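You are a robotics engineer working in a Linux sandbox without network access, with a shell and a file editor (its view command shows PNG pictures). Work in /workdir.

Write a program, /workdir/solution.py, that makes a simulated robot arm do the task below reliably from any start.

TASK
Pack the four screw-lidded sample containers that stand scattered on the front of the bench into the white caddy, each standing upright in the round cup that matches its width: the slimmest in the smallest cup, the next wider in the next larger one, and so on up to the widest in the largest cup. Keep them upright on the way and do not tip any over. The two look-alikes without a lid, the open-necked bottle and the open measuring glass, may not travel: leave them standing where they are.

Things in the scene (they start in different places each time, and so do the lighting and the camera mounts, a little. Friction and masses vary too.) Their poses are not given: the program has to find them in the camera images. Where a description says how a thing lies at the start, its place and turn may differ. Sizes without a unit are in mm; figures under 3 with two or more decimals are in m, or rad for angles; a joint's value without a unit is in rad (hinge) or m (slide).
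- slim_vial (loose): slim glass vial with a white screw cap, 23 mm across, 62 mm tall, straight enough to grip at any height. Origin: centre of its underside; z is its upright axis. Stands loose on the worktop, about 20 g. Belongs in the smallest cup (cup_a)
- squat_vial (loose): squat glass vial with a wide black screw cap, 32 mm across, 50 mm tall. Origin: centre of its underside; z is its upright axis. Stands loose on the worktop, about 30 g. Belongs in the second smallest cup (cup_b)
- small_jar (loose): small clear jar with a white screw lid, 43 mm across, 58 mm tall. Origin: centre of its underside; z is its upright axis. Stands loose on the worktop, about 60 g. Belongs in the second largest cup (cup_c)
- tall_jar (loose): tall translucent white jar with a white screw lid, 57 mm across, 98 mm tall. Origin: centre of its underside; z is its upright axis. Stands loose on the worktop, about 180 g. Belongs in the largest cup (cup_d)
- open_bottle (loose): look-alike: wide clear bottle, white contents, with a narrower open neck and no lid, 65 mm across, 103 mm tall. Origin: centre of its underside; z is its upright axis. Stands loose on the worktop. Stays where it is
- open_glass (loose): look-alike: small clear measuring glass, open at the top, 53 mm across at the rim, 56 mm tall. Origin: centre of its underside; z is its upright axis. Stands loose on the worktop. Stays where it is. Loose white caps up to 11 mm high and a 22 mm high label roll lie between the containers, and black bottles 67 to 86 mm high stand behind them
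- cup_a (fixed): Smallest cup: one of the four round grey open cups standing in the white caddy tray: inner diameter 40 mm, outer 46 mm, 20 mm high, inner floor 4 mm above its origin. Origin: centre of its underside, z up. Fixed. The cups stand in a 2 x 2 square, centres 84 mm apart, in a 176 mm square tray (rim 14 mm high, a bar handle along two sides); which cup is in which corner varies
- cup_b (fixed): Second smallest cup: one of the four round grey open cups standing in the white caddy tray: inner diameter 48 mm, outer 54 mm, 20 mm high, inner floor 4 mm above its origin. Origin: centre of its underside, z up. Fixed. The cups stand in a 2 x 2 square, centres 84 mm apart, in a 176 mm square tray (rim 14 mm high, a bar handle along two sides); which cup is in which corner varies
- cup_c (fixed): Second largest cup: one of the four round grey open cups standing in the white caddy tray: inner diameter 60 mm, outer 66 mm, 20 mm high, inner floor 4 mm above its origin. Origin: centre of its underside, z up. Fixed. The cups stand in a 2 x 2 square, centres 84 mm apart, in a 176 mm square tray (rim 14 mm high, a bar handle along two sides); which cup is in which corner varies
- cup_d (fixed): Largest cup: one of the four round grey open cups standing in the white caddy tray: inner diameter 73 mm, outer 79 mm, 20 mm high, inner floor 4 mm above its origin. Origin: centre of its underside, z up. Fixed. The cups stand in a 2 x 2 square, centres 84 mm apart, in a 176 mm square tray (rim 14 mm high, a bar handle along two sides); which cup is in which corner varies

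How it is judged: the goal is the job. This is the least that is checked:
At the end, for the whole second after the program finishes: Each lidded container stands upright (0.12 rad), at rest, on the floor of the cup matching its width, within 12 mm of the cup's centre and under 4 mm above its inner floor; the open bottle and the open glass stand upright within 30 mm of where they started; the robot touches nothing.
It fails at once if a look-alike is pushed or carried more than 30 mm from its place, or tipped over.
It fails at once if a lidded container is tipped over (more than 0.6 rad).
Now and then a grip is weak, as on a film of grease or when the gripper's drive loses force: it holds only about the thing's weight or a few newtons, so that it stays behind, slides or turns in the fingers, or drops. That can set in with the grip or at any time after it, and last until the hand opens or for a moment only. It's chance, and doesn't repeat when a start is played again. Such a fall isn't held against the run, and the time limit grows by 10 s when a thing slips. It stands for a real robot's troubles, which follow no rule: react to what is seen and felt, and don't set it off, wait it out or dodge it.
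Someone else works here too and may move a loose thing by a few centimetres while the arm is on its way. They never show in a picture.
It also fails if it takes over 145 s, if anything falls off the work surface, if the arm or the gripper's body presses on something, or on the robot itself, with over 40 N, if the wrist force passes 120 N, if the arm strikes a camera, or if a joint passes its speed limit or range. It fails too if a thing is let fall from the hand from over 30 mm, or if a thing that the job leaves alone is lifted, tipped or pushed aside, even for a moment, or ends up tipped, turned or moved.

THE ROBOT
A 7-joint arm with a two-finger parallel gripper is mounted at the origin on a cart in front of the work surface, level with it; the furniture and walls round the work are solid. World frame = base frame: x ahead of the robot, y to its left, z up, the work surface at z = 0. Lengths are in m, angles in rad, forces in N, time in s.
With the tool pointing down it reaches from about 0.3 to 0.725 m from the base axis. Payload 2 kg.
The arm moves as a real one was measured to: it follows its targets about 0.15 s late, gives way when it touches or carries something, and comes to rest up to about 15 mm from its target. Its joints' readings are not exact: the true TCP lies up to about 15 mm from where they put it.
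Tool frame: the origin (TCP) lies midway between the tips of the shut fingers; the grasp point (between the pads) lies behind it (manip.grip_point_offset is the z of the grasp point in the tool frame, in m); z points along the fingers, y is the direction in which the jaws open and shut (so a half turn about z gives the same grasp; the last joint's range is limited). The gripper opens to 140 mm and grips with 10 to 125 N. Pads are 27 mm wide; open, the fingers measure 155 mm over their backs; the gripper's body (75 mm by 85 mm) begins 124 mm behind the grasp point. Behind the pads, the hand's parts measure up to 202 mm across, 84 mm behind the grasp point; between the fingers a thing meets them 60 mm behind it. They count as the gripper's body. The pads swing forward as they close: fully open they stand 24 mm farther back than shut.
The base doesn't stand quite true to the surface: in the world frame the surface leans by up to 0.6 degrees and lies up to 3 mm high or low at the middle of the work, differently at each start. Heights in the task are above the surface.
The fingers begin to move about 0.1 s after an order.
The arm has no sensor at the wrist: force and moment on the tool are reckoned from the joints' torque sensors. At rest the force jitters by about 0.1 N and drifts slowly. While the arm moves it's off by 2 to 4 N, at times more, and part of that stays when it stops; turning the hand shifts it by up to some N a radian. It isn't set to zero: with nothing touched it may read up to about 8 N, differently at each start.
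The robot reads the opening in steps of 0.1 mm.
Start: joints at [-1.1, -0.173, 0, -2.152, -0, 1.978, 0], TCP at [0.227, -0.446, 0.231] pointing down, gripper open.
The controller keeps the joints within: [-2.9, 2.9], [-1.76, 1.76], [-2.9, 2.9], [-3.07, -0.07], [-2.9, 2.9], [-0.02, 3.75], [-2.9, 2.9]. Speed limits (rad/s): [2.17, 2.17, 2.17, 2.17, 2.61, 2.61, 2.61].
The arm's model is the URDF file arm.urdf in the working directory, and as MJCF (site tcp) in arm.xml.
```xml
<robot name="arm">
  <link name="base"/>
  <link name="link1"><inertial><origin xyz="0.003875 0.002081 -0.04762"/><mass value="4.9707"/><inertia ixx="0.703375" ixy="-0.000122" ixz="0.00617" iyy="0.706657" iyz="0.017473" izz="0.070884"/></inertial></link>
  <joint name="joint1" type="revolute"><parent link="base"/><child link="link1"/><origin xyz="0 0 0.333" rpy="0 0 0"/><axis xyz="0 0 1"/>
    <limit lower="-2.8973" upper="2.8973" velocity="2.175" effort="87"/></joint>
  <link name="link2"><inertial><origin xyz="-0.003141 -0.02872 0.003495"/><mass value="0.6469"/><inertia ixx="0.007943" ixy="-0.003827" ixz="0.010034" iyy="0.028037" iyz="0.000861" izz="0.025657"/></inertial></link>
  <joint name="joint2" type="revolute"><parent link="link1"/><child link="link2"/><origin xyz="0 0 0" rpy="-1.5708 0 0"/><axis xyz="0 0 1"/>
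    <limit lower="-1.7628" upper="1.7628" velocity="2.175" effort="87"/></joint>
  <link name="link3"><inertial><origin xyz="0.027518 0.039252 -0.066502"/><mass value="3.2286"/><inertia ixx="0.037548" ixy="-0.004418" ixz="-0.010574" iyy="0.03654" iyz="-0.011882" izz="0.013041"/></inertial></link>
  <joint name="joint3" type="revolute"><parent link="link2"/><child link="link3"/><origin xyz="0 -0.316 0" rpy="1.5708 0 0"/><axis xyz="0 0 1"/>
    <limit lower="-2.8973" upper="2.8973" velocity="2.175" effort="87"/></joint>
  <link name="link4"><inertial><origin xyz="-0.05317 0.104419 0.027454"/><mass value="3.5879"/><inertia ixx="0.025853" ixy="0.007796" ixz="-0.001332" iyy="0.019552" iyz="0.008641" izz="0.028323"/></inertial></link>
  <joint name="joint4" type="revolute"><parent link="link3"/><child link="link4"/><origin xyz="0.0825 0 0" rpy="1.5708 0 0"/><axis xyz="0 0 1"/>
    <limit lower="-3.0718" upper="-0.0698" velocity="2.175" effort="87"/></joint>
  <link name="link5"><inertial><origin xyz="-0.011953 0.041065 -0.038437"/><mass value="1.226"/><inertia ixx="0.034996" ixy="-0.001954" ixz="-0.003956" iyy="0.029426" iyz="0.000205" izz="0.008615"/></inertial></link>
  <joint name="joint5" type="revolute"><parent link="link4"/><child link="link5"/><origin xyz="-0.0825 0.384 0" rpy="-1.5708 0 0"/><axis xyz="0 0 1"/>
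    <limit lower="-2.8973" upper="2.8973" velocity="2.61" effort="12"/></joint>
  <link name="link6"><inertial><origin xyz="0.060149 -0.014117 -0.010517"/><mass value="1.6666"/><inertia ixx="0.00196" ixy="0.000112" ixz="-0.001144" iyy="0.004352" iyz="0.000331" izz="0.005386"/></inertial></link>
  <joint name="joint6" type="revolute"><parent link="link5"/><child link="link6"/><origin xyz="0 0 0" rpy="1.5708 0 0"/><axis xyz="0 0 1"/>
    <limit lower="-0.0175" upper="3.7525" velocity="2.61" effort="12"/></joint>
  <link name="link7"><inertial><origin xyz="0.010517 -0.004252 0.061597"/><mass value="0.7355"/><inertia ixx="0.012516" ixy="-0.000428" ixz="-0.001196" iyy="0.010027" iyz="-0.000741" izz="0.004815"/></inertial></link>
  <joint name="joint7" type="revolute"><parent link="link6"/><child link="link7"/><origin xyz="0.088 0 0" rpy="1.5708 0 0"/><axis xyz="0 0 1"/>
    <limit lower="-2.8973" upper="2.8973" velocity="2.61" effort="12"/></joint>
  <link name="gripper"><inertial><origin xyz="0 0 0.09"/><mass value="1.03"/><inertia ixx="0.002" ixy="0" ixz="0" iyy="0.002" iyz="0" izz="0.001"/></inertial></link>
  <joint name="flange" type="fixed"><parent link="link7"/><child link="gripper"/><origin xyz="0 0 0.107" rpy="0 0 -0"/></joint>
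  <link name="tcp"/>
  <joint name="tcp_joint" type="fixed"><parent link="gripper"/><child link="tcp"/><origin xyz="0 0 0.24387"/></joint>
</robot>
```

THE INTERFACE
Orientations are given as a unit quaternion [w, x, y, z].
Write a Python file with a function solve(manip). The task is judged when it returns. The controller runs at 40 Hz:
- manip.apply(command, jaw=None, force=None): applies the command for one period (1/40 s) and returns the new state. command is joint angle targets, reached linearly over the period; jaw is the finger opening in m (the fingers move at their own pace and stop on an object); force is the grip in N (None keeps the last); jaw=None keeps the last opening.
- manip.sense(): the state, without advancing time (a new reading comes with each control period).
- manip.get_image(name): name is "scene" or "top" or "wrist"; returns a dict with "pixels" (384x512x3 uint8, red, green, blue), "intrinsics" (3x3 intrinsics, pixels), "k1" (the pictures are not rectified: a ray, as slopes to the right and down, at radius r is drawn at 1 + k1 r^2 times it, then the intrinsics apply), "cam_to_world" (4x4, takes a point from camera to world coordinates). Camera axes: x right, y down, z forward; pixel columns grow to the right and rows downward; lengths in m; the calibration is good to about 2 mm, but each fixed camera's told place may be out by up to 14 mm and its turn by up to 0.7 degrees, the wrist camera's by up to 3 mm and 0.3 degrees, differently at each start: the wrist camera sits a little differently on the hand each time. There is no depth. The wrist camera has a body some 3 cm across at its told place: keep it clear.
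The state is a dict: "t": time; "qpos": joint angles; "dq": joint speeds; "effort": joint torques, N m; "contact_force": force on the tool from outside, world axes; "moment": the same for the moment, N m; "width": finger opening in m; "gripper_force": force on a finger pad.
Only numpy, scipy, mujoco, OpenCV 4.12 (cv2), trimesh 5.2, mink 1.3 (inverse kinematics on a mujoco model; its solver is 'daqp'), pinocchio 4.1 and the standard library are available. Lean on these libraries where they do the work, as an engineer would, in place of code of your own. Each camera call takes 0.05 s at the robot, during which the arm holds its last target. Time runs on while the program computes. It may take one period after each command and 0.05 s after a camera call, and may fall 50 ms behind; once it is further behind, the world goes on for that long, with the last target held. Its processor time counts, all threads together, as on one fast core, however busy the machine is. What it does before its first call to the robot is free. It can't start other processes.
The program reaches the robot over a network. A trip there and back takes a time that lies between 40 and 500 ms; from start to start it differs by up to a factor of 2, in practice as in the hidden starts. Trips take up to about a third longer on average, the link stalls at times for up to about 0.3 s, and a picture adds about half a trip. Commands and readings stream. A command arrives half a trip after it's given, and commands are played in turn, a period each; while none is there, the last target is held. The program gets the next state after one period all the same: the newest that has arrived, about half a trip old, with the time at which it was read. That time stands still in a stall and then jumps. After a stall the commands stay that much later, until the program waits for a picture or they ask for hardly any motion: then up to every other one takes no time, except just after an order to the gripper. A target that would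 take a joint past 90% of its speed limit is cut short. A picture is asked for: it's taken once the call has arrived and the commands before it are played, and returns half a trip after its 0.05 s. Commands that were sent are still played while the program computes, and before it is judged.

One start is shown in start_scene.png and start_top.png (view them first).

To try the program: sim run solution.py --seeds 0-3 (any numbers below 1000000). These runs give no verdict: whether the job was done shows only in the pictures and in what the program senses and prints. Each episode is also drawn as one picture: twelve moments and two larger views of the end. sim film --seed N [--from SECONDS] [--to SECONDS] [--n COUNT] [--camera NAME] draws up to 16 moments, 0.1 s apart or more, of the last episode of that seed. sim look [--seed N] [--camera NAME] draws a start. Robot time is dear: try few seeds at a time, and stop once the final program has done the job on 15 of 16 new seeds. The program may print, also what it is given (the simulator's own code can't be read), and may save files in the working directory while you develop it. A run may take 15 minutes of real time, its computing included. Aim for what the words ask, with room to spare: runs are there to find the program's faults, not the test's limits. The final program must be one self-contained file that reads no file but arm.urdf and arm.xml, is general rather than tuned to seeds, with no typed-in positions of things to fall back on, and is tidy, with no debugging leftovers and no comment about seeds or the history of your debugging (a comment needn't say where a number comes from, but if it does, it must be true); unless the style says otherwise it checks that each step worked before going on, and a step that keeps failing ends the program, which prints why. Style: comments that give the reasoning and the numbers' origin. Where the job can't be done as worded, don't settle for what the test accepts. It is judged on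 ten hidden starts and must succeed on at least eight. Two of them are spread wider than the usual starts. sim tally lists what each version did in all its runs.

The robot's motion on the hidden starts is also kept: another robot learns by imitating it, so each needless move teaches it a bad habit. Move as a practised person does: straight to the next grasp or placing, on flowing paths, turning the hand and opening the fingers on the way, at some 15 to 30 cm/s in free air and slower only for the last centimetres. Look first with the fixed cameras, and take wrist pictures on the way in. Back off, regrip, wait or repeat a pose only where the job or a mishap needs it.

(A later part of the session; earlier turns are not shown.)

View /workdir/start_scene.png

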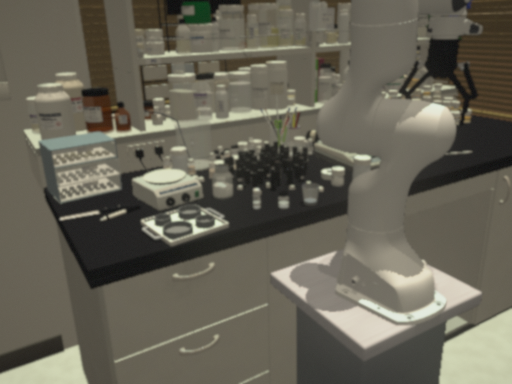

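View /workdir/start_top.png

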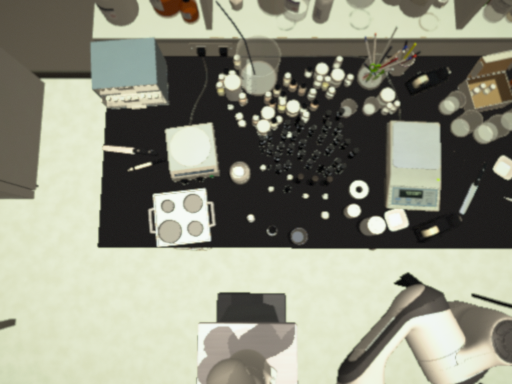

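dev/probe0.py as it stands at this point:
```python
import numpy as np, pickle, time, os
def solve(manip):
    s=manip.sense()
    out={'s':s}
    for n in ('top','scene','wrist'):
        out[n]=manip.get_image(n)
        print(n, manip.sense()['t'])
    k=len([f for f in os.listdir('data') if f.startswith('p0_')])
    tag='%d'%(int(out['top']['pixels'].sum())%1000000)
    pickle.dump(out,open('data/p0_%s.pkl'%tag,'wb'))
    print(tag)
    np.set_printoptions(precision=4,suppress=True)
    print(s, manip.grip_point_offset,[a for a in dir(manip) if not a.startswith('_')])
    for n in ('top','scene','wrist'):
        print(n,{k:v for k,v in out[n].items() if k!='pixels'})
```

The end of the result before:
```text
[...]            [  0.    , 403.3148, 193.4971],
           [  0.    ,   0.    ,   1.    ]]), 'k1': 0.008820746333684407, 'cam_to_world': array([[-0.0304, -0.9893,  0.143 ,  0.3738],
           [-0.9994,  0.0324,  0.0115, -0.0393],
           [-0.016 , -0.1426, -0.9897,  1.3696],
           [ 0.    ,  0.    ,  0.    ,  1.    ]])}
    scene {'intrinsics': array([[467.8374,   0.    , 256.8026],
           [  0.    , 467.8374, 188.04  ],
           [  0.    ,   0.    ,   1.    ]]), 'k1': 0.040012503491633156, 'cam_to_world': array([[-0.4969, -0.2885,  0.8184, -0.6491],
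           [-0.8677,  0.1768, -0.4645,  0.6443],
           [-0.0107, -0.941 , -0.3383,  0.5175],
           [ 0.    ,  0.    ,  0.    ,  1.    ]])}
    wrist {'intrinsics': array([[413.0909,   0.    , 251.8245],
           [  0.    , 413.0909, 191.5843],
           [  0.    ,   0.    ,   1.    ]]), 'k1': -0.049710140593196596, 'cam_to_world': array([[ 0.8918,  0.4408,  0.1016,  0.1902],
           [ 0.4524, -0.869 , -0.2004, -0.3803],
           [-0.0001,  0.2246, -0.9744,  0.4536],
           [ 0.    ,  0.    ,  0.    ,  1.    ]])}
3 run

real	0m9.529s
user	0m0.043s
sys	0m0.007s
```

```bash
cd /workdir; sim run dev/probe0.py --seeds 3-13 | grep -E '^seed|^    [0-9]+$|^    (top|scene|wrist) [0-9]' | paste - - - - - ; ls data; ls pics
```

```text
seed 3: ran (2.0 s)	    top 0.1667	    scene 0.4083	    wrist 0.6417	    268929
seed 4: ran (2.24 s)	    top 0.2083	    scene 0.5417	    wrist 0.8583	    994179
seed 5: ran (1.91 s)	    top 0.1583	    scene 0.3583	    wrist 0.5583	    453641
seed 6: ran (1.98 s)	    top 0.1667	    scene 0.4	    wrist 0.625	    433162
seed 7: ran (2.05 s)	    top 0.175	    scene 0.4417	    wrist 0.6917	    931927
seed 8: ran (2.27 s)	    top 0.2417	    scene 0.5667	    wrist 0.8833	    228086
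seed 9: ran (1.97 s)	    top 0.175	    scene 0.3833	    wrist 0.6167	    982423
seed 10: ran (2.13 s)	    top 0.2	    scene 0.475	    wrist 0.7583	    888250
seed 11: ran (2.05 s)	    top 0.175	    scene 0.4083	    wrist 0.6833	    142135
seed 12: ran (2.07 s)	    top 0.1917	    scene 0.4417	    wrist 0.7	    145697
seed 13: ran (2.04 s)	    top 0.175	    scene 0.4167	    wrist 0.6833	    602478
p0_142135.pkl
p0_145697.pkl
p0_228086.pkl
p0_268929.pkl
p0_348294.pkl
p0_433162.pkl
p0_453641.pkl
p0_571908.pkl
p0_602478.pkl
p0_679276.pkl
p0_888250.pkl
p0_931927.pkl
p0_982423.pkl
p0_994179.pkl
look_1.png
look_2.png
look_3.png
```

```bash
cd /workdir; i=0; for t in 571908 348294 679276 268929 994179 453641 433162 931927 228086 982423 888250 142135 145697 602478; do mv data/p0_$t.pkl data/s$i.pkl; i=$((i+1)); done
cat > dev/util.py <<'EOF'
import numpy as np, pickle, cv2
def load(i): return pickle.load(open(f'/workdir/data/s{i}.pkl','rb'))
def proj(im,P):
    T=im['cam_to_world'];K=im['intrinsics']
    c=(np.asarray(P)-T[:3,3])@T[:3,:3]
    s=c[...,:2]/c[...,2:]
    s=s*(1+im['k1']*(s**2).sum(-1,keepdims=True))
    return s*[K[0,0],K[1,1]]+K[:2,2]
def ortho(im,z,x0=.28,x1=.68,y0=-.5,y1=.5,res=.001):
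    xs=np.arange(x1,x0,-res);ys=np.arange(y1,y0,-res)
    X,Y=np.meshgrid(xs,ys,indexing='ij')
    uv=proj(im,np.stack([X,Y,np.full_like(X,z)],-1)).astype('f')
    return cv2.remap(im['pixels'],uv[...,0],uv[...,1],cv2.INTER_CUBIC)
def save(n,a): cv2.imwrite('/workdir/pics/'+n,a[...,::-1])
def gam(a,g=.6): return (255*(a/255.)**g).astype('u1')
EOF
cd dev; python -c "
from util import *
for k in range(2):
    rows=[]
    for i in range(k*7,k*7+7):
        d=load(i)
        a=ortho(d['top'],0.0,x0=.3,x1=.62,y0=-.4,y1=.45,res=.001)
        c=proj(d['scene'],[.45,0.02,0.03]).astype(int)
        b=d['scene']['pixels'][c[1]-48:c[1]+48,c[0]-160:c[0]+110]
        b=cv2.resize(b,(900,a.shape[0]),interpolation=cv2.INTER_CUBIC)
        rows.append(gam(np.hstack([a,b]),.75))
    save(f'm{k}a.png',np.vstack(rows[:4]));save(f'm{k}b.png',np.vstack(rows[4:]))
"
```

View /workdir/pics/m0a.png

View /workdir/pics/m0b.png

View /workdir/pics/m1a.png

View /workdir/pics/m1b.png

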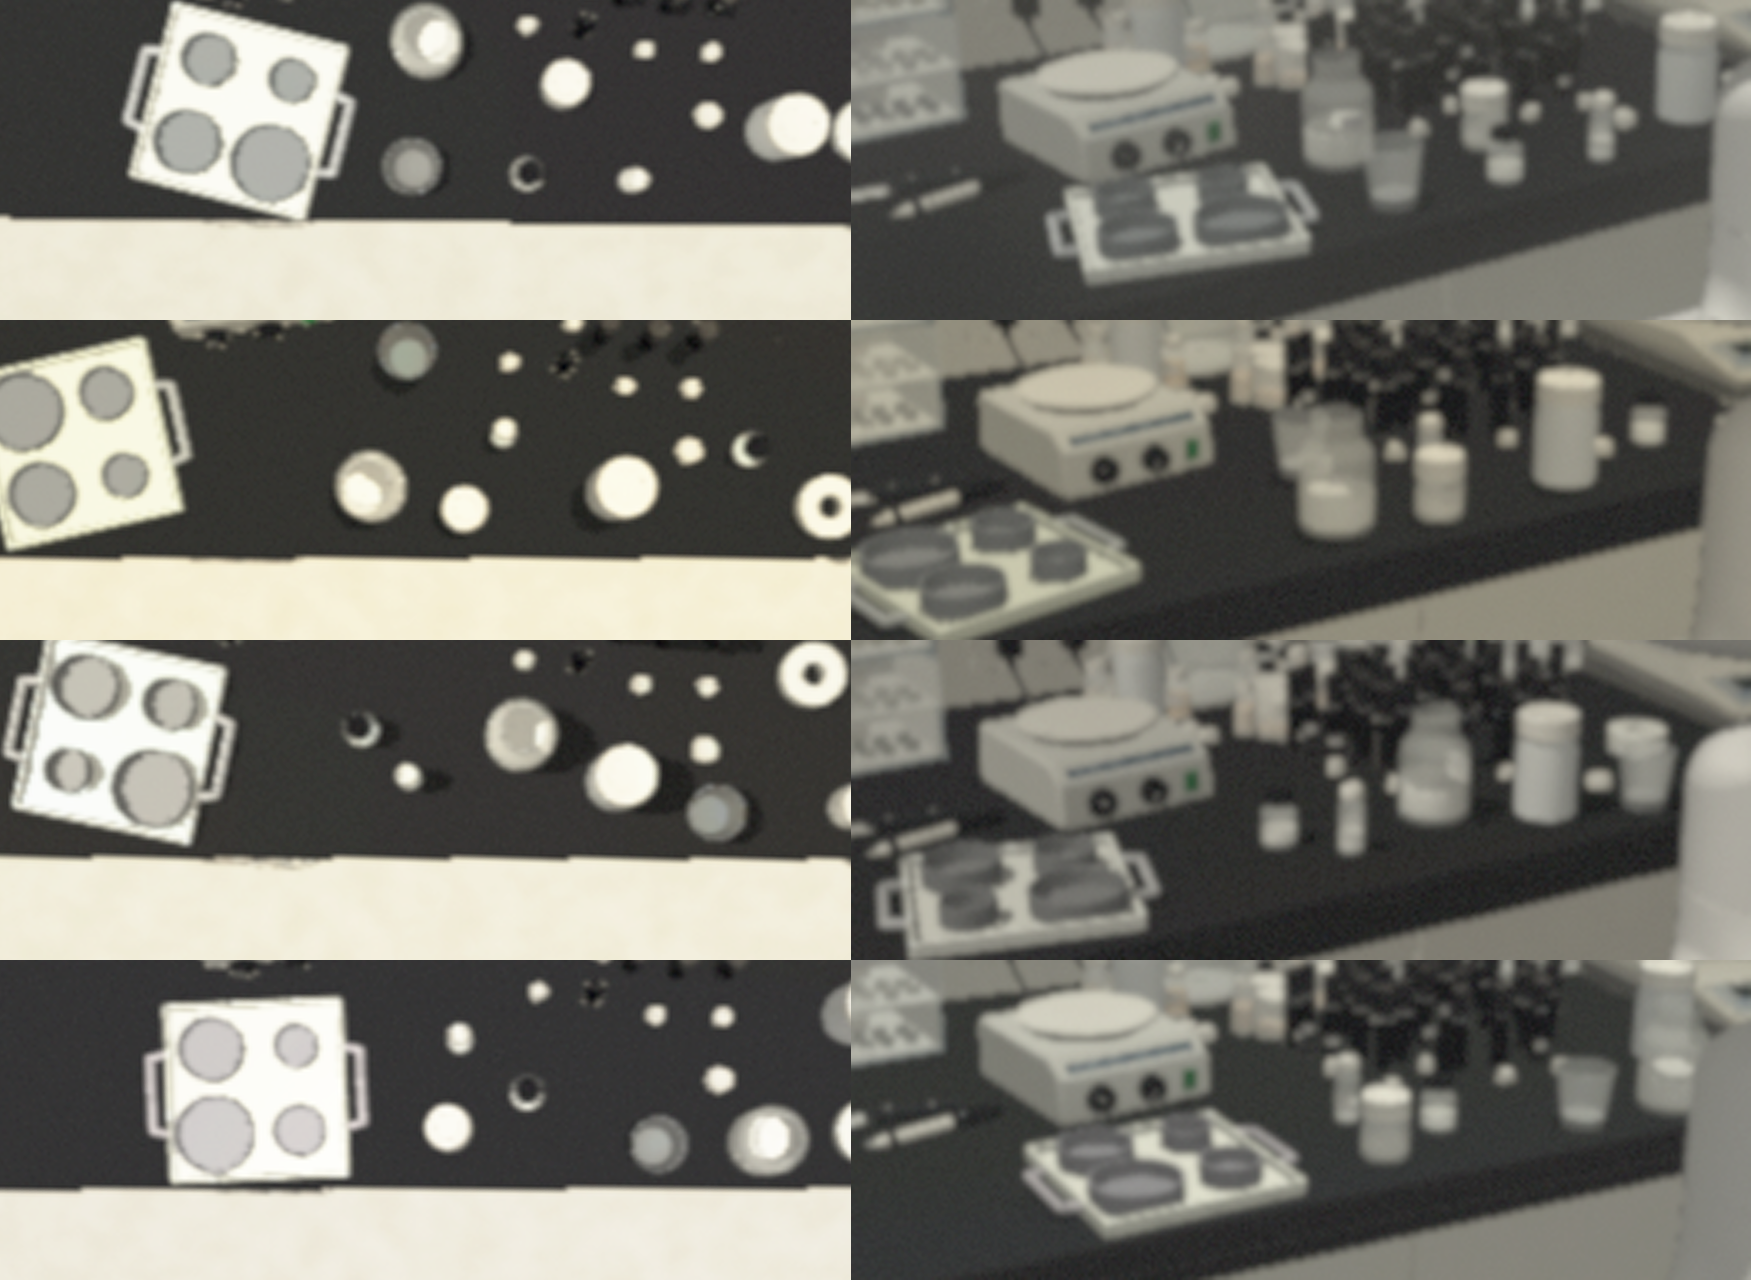

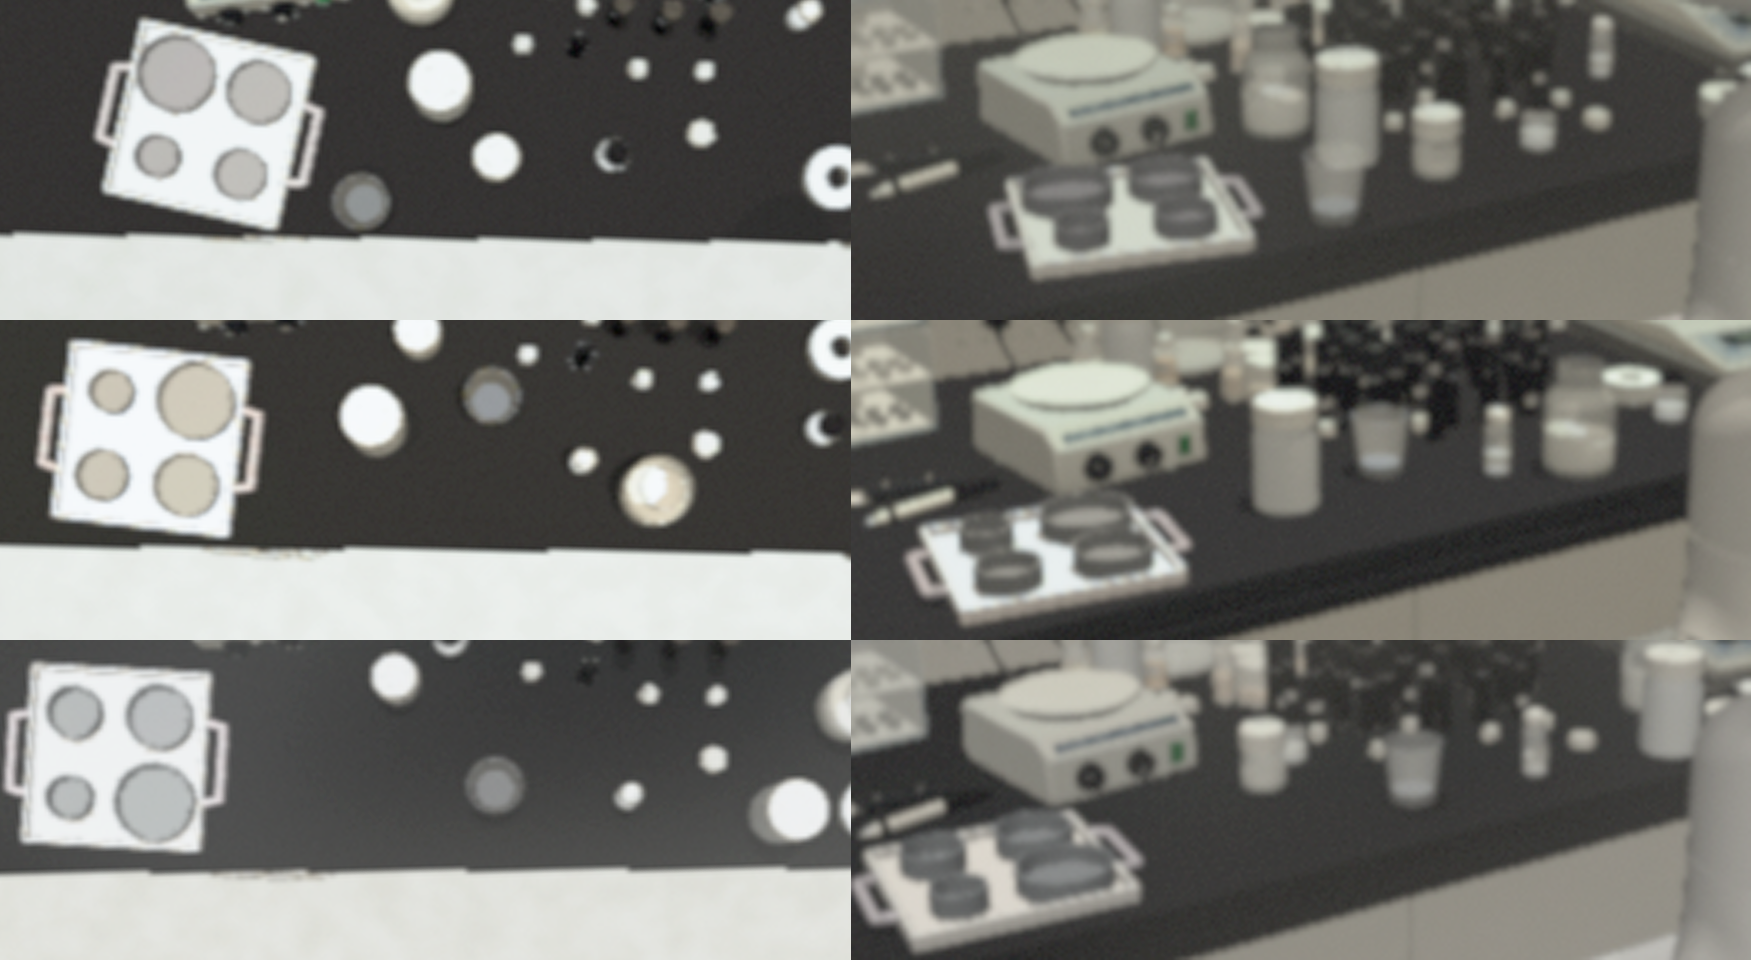

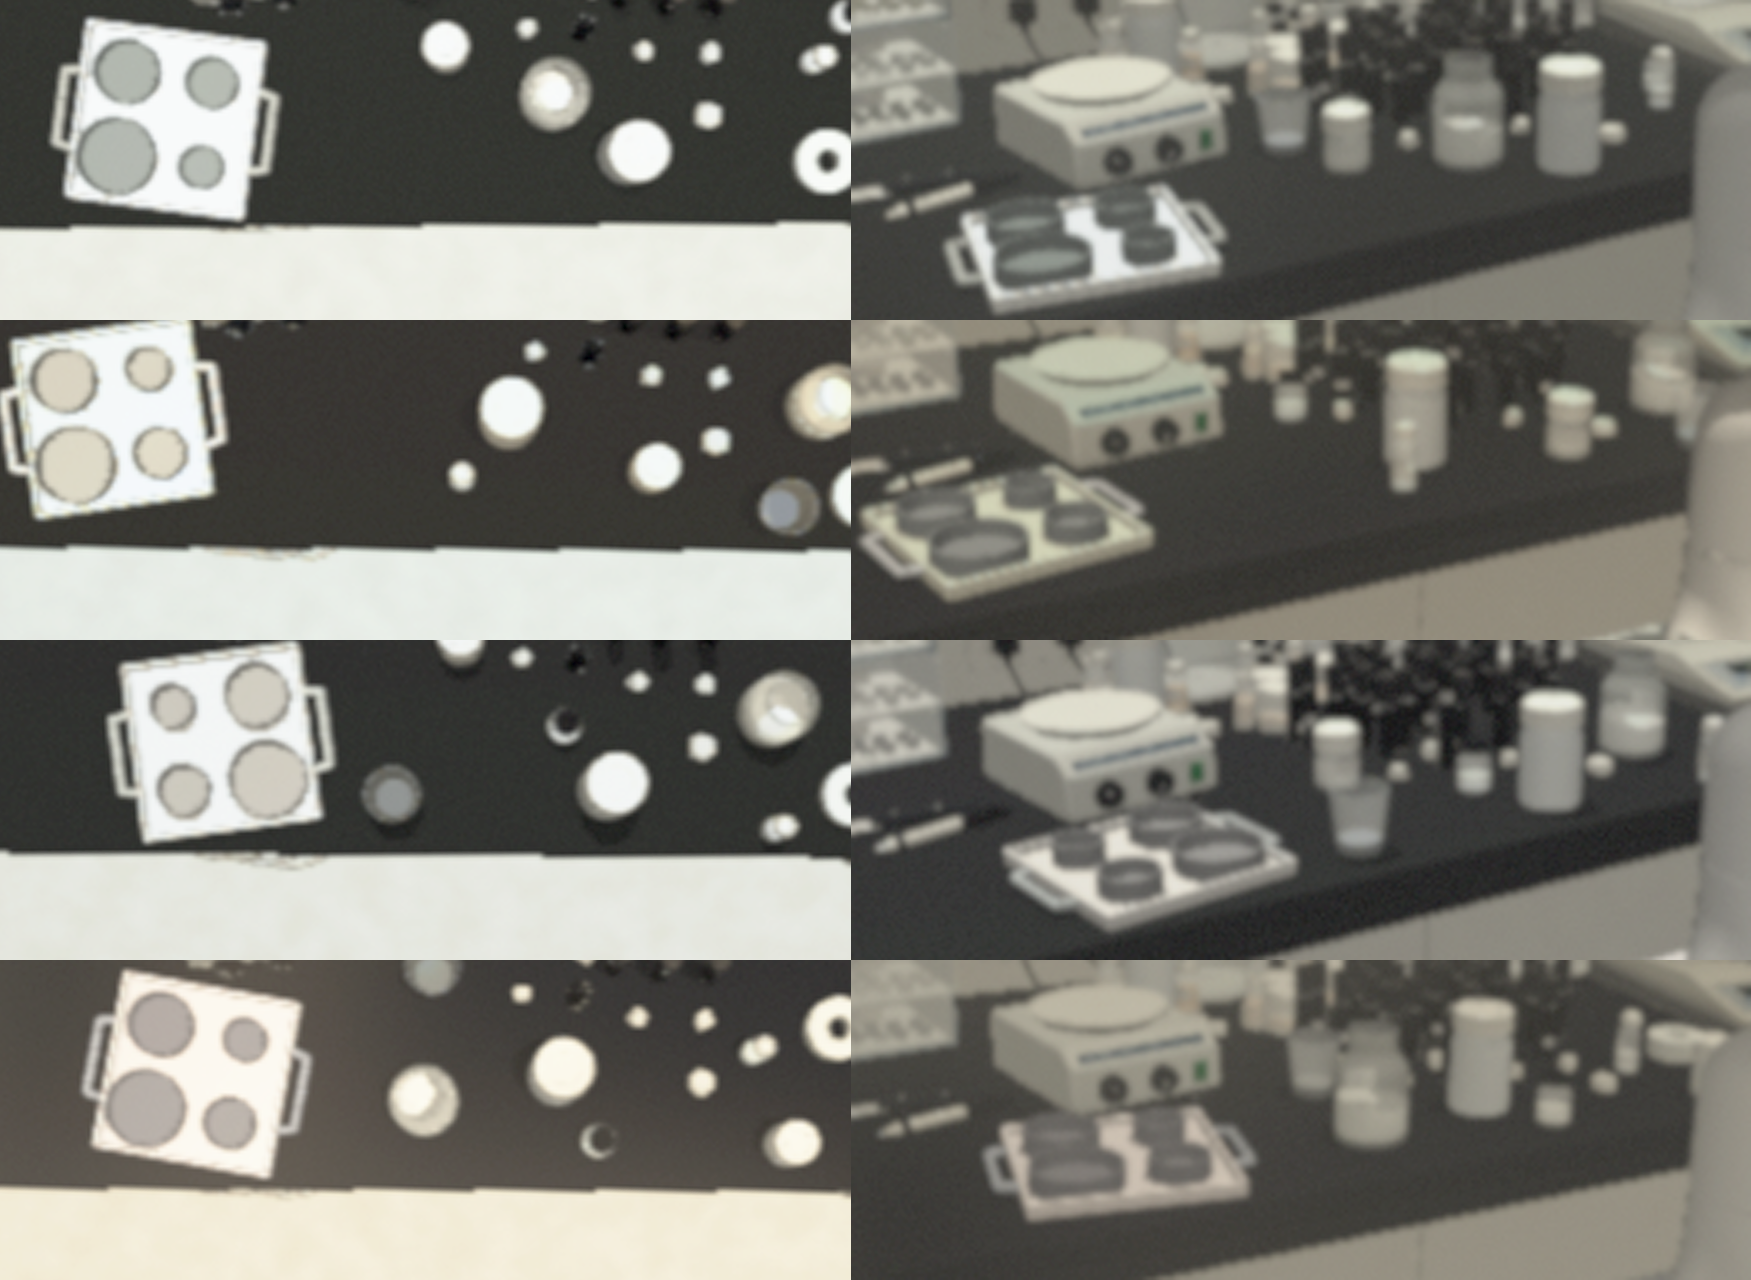

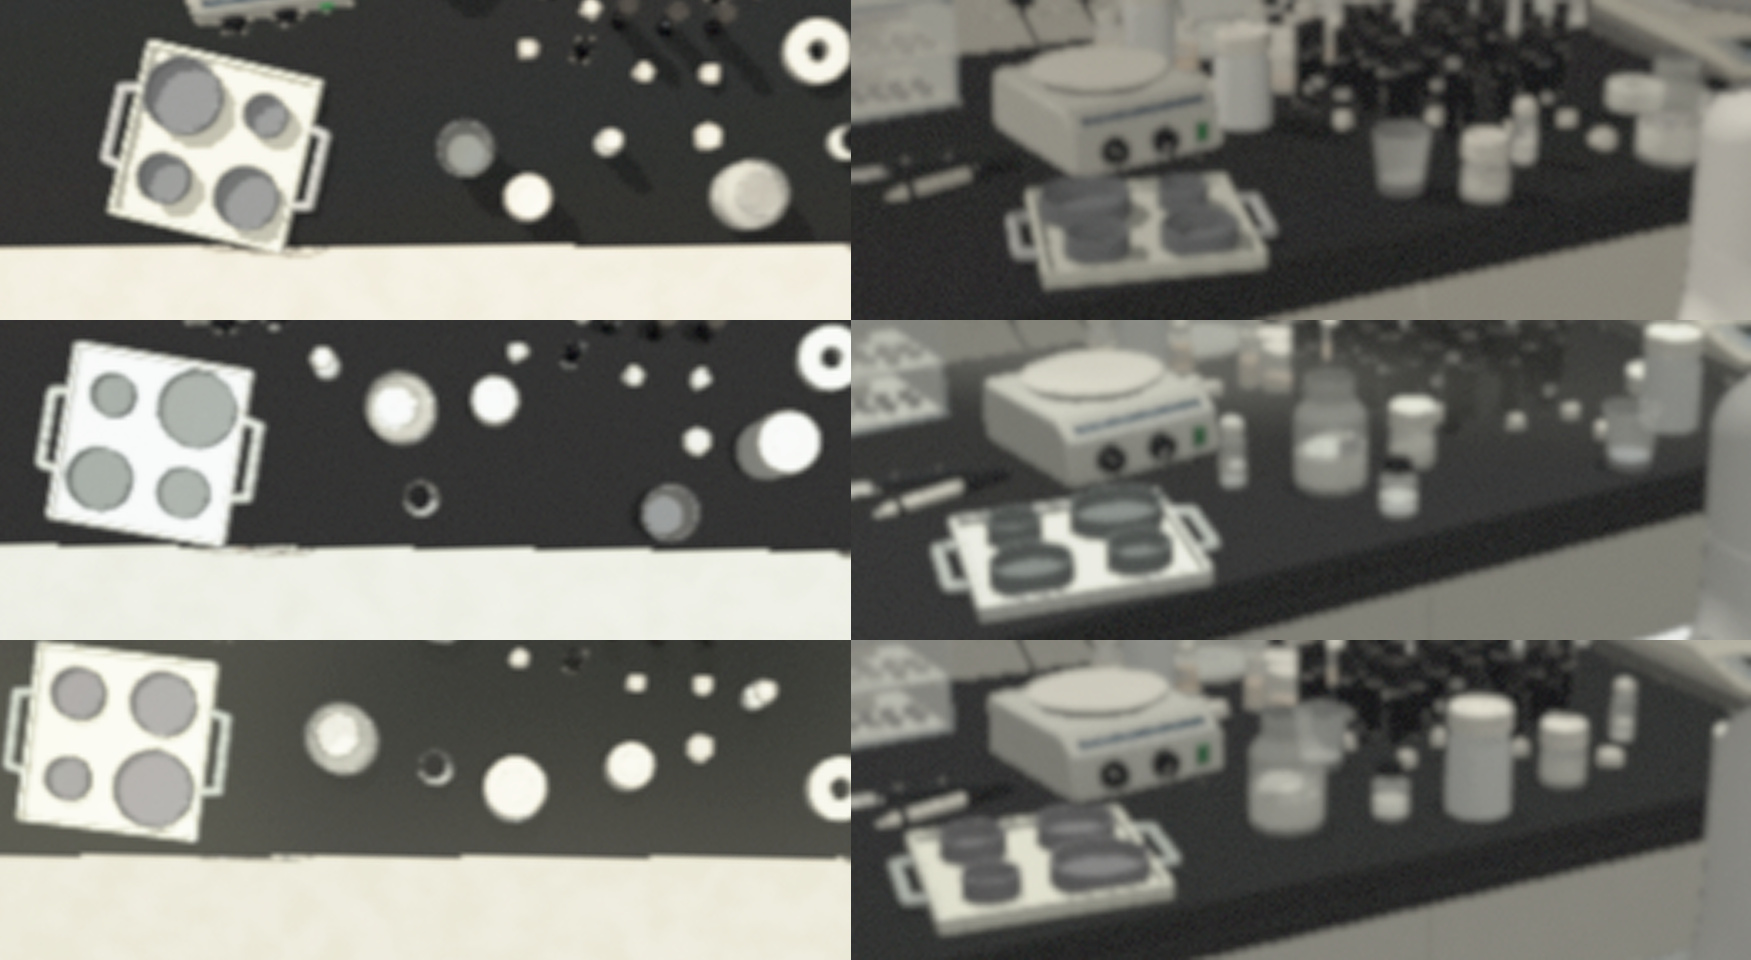

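```bash
cd /workdir/dev; python -c "
from util import *
ims=[]
for i in range(14):
    d=load(i)
    a=ortho(d['top'],0.0,x0=.36,x1=.80,y0=-.56,y1=.54,res=.00125)
    a=gam(a,.75).copy()
    for y in np.arange(-.5,.51,.1): cv2.line(a,(int((.54-y)/.00125),0),(int((.54-y)/.00125),8),(255,0,0))
    for x in np.arange(.4,.8,.1): cv2.line(a,(0,int((.8-x)/.00125)),(12,int((.8-x)/.00125)),(255,0,0))
    cv2.putText(a,str(i),(20,30),0,1,(255,0,0),2)
    ims.append(a)
ims+= [ims[0]*0]*2
for k in range(2):
    save(f'w{k}.png',np.vstack([np.hstack(ims[k*8+j*2:k*8+j*2+2]) for j in range(4)]))
"
```

View /workdir/pics/w0.png

View /workdir/pics/w1.png

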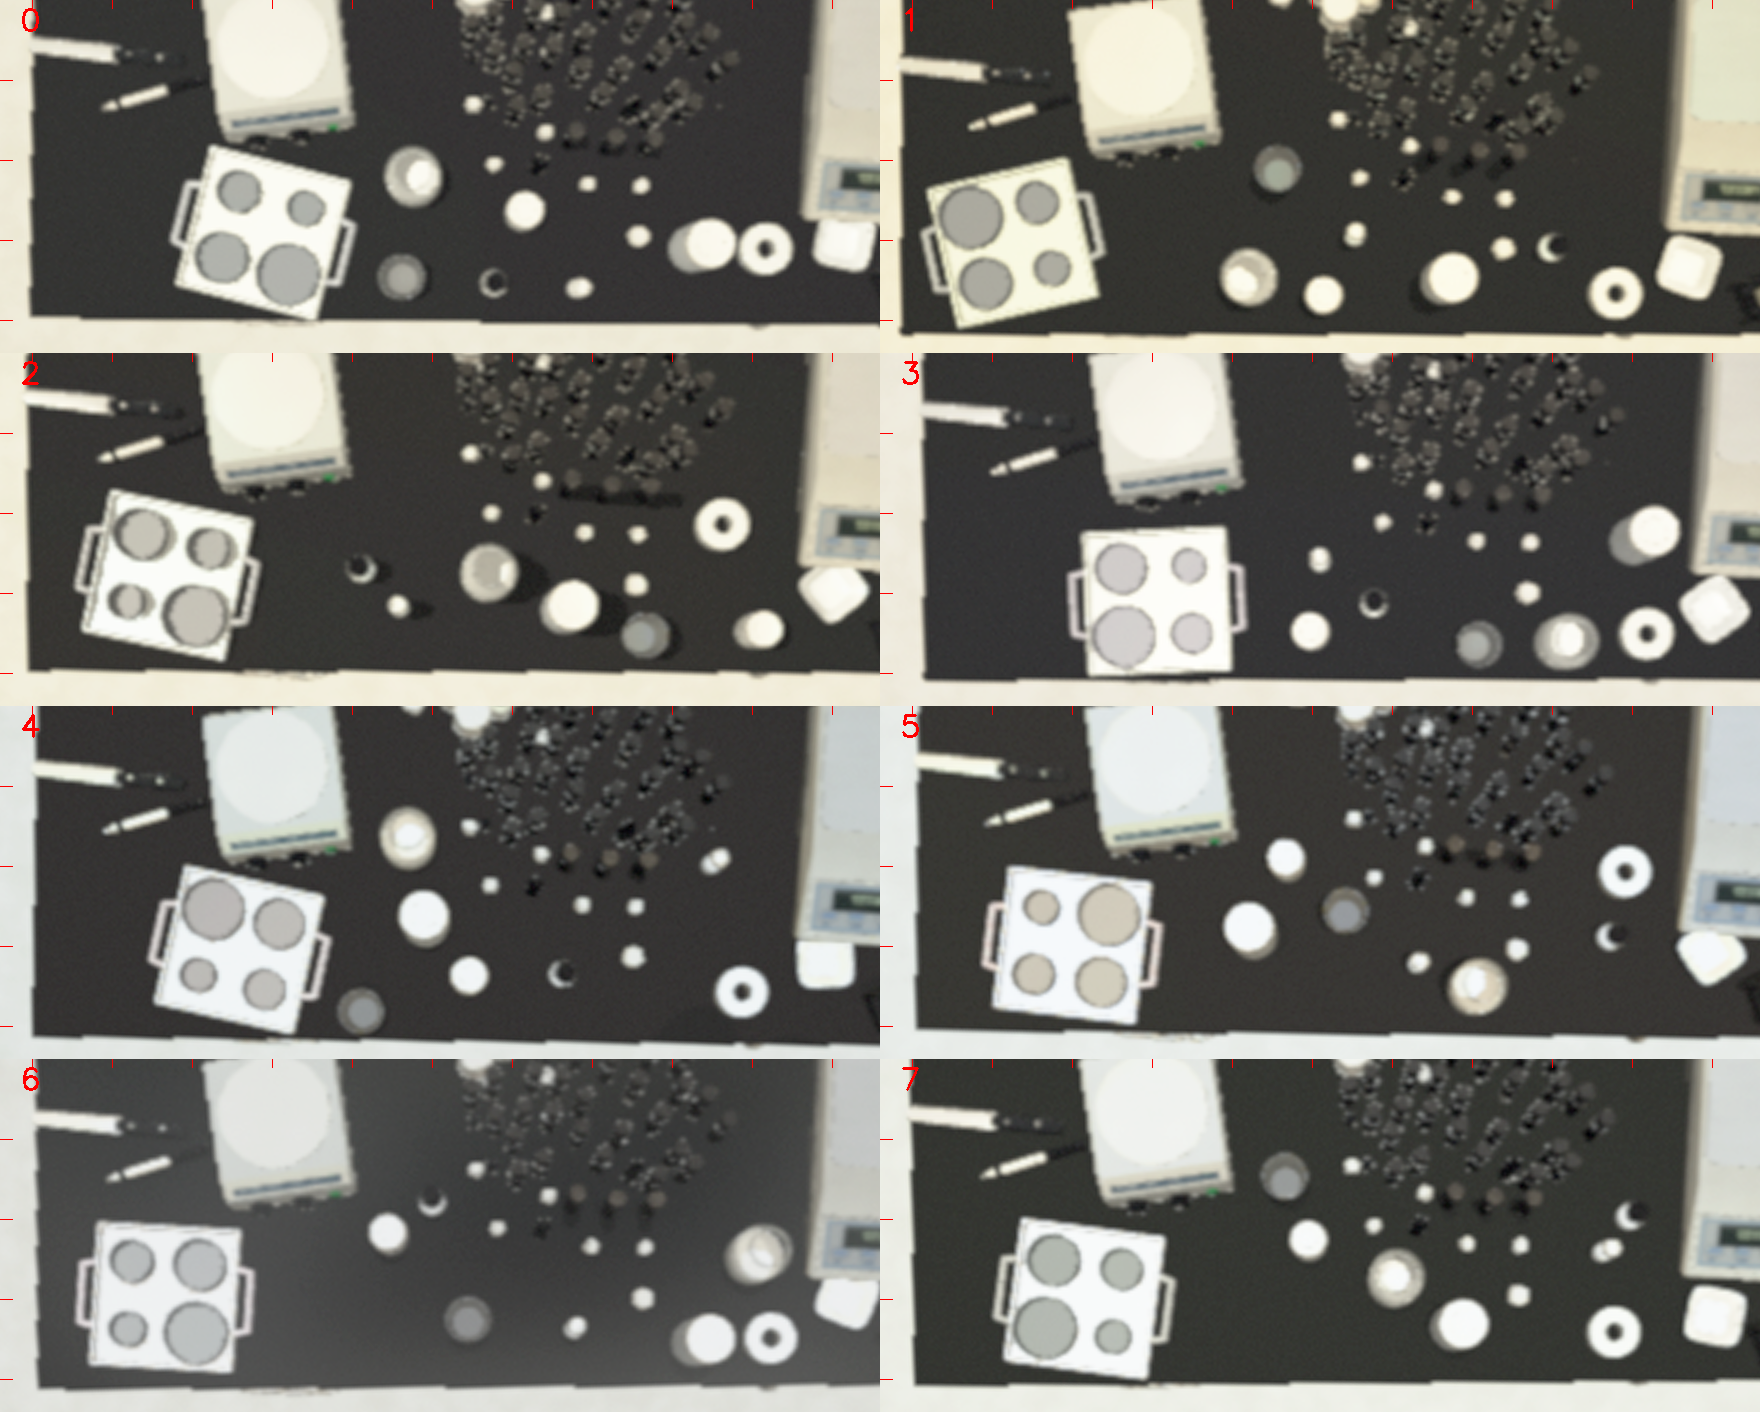

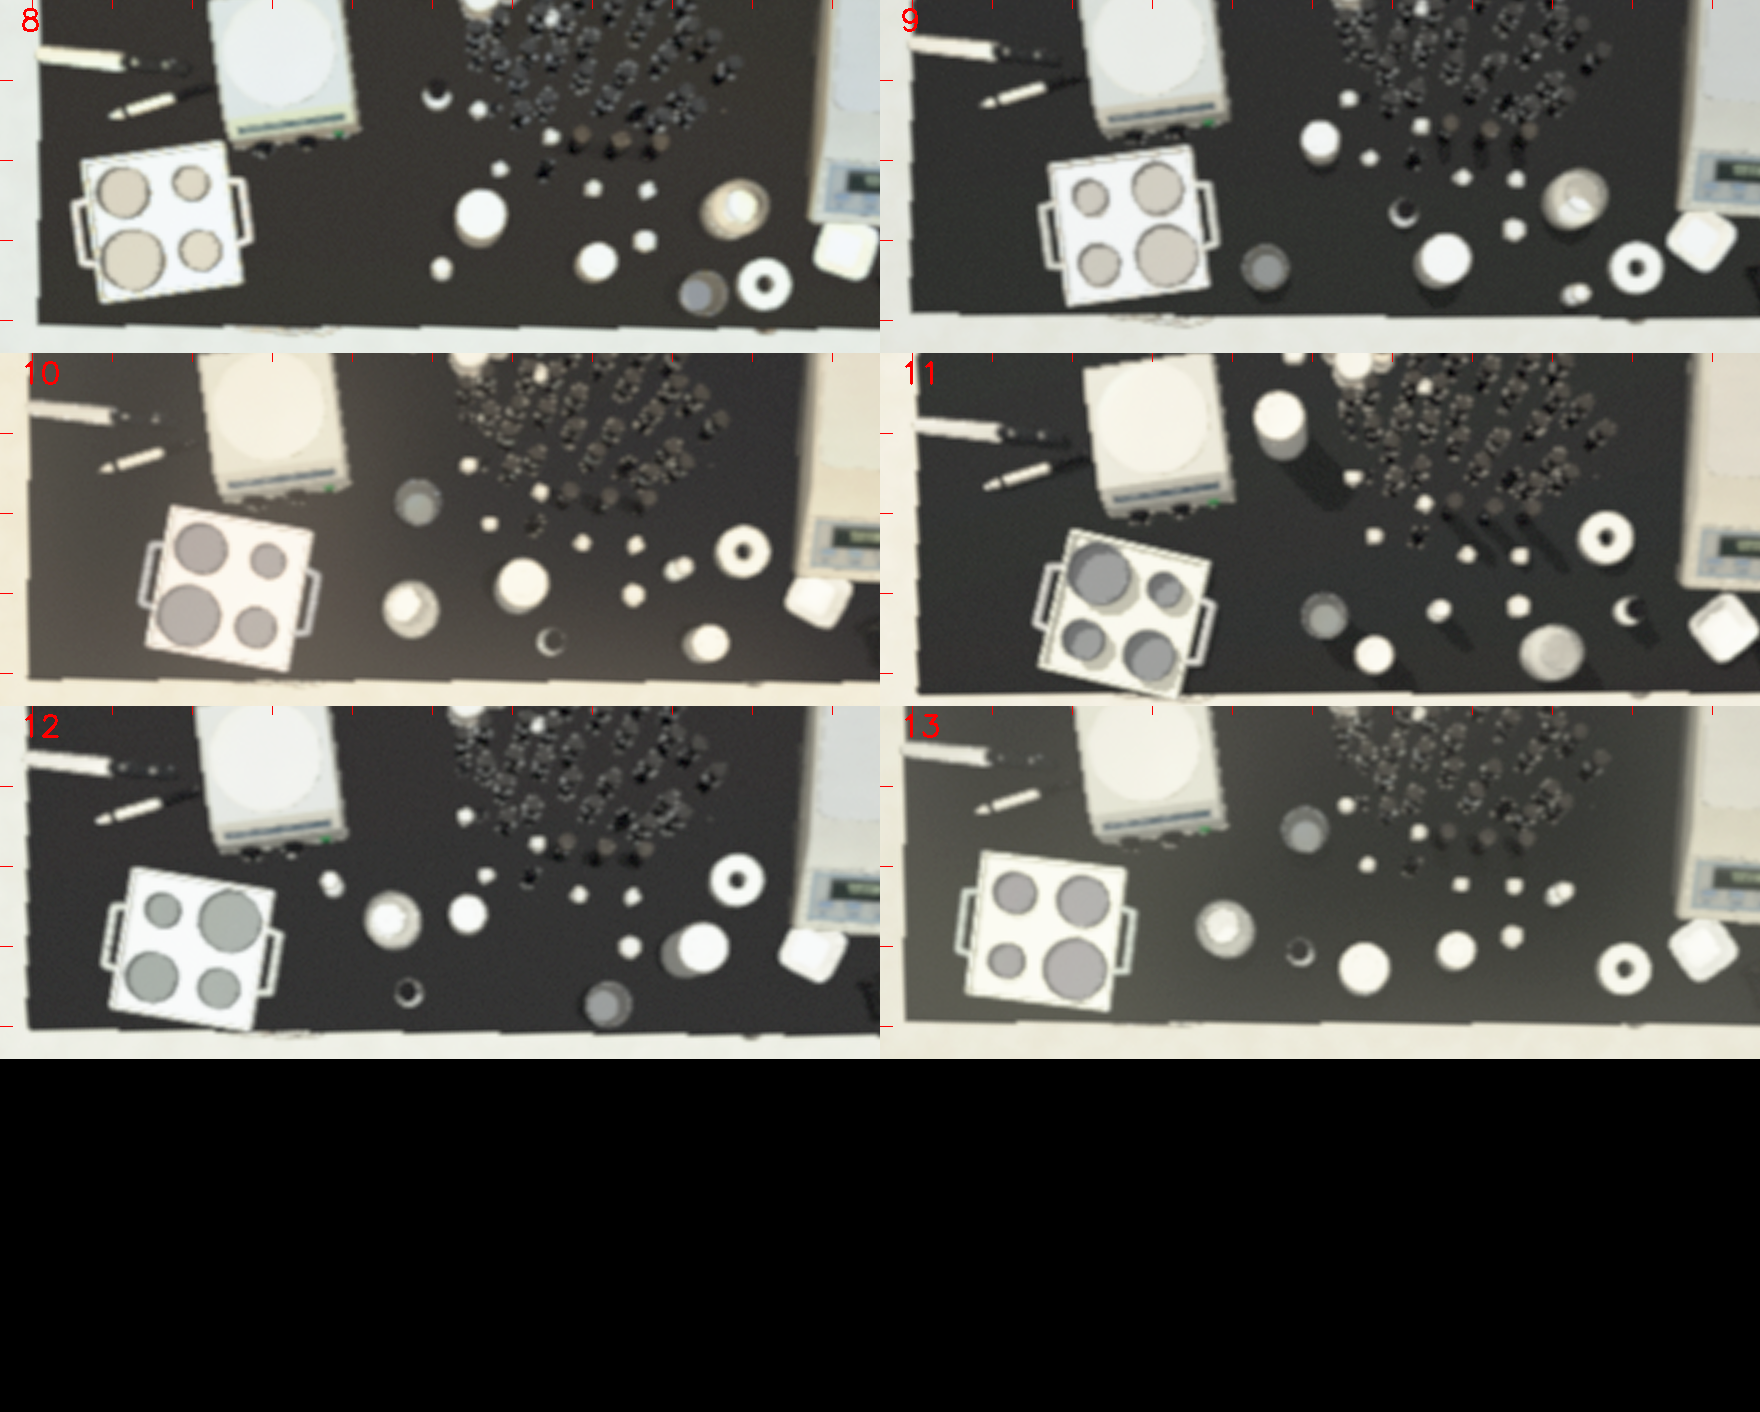

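```bash
cd /workdir; cat > dev/probe1.py <<'EOF'
import numpy as np, pickle, time, mujoco, mink
from scipy.spatial.transform import Rotation as Rot
m=mujoco.MjModel.from_xml_path('arm.xml')
cfg=mink.Configuration(m); 
task=mink.FrameTask('tcp','site',1.0,1.0,lm_damping=1e-3); post=mink.PostureTask(m,cost=[0,0,.03,0,0,0,0]); post.set_target(np.zeros(7))
def R(yaw): return Rot.from_euler('z',yaw).as_matrix()@np.diag([1,-1,-1.])
def ik(p,yaw):
    task.set_target(mink.SE3.from_rotation_and_translation(mink.SO3.from_matrix(R(yaw)),p))
    for _ in range(2):
        cfg.integrate_inplace(mink.solve_ik(cfg,[task,post],1.0,'daqp',damping=1e-6,limits=[]),1.0)
    return cfg.q.copy()
def solve(manip):
    log=[];pics=[]
    s=manip.sense(); cfg.update(s['qpos'])
    cur=np.r_[cfg.get_transform_frame_to_world('tcp','site').translation(),-1.1]
    def step(p,jaw=None,force=None):
        q=ik(p[:3],p[3]); s=manip.apply(q,jaw,force); log.append((p.copy(),q,s,jaw)); return s
    def go(p,v=.2,jaw=None,wait=0):
        nonlocal cur
        p=np.array(p,float); T=max(np.linalg.norm((p-cur)[:3])/v*1.3,abs(p[3]-cur[3])/.9,.5); n=int(T*40)
        for i in range(1,n+1):
            u=i/n; step(cur+(p-cur)*(10*u**3-15*u**4+6*u**5),jaw)
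        cur=p
        for i in range(wait): step(cur)
    def pic(n='wrist'):
        im=manip.get_image(n); pics.append((len(log),n,im,manip.sense()))
    pic('top');pic('scene')
    go([.45,-.33,.2,-.4],jaw=.09);pic(); go(cur,wait=10);pic()
    go([.44,-.18,.12,0],jaw=.055,wait=25);pic()
    go([.44,-.075,.12,0],jaw=.06,wait=25);pic()
    go([.46,.04,.15,0],jaw=.0,wait=25);pic()
    go([.57,.02,.15,0],jaw=.03,wait=25);pic()
    go([.50,.21,.15,0],jaw=.06,wait=25);pic()
    go([.46,.18,.10,.8],wait=25);pic()
    go([.46,.18,.16,.8])
    go([.53,-.111,.16,0],jaw=.10,wait=25);pic()
    go([.53,-.111,.10,0],wait=25);pic()
    go([.53,-.111,.10,1.57],wait=25);pic()
    go([.53,-.111,.10,-1.57],wait=25);pic()
    go([.53,-.111,.10,0],wait=25);pic()
    go([.53,-.111,.03,0],v=.08,wait=25);pic()
    for i in range(60): step(cur,0.0,30)
    pic()
    go([.53,-.111,.06,0],v=.08,wait=25);pic()
    go([.53,-.111,.045,0],v=.08)
    for i in range(80):
        cur[2]-=.0004; step(cur)
    go(cur,wait=5);pic()
    for i in range(40): step(cur,0.09,30)
    go([.53,-.111,.15,0],wait=25);pic();pic('top');pic('scene')
    pickle.dump((log,pics),open('data/probe1.pkl','wb'))
EOF
time sim run dev/probe1.py --seeds 0; ls pics
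```

```text
seed 0: ran (41.66 s, 0.05 s of it while the program computed)
  peaks (forces smoothed over 0.04 s; joint_speed as a share of its limit): {'wrist_N': 15.84, 'joint_speed': 0.65}
seed 0 drawn, picture: /workdir/pics/film_15_0.png
1 run
film_15_0.png
look_1.png
look_2.png
look_3.png
m0a.png
m0b.png
m1a.png
m1b.png
w0.png
w1.png

real	1m25.251s
user	0m0.041s
sys	0m0.008s
```

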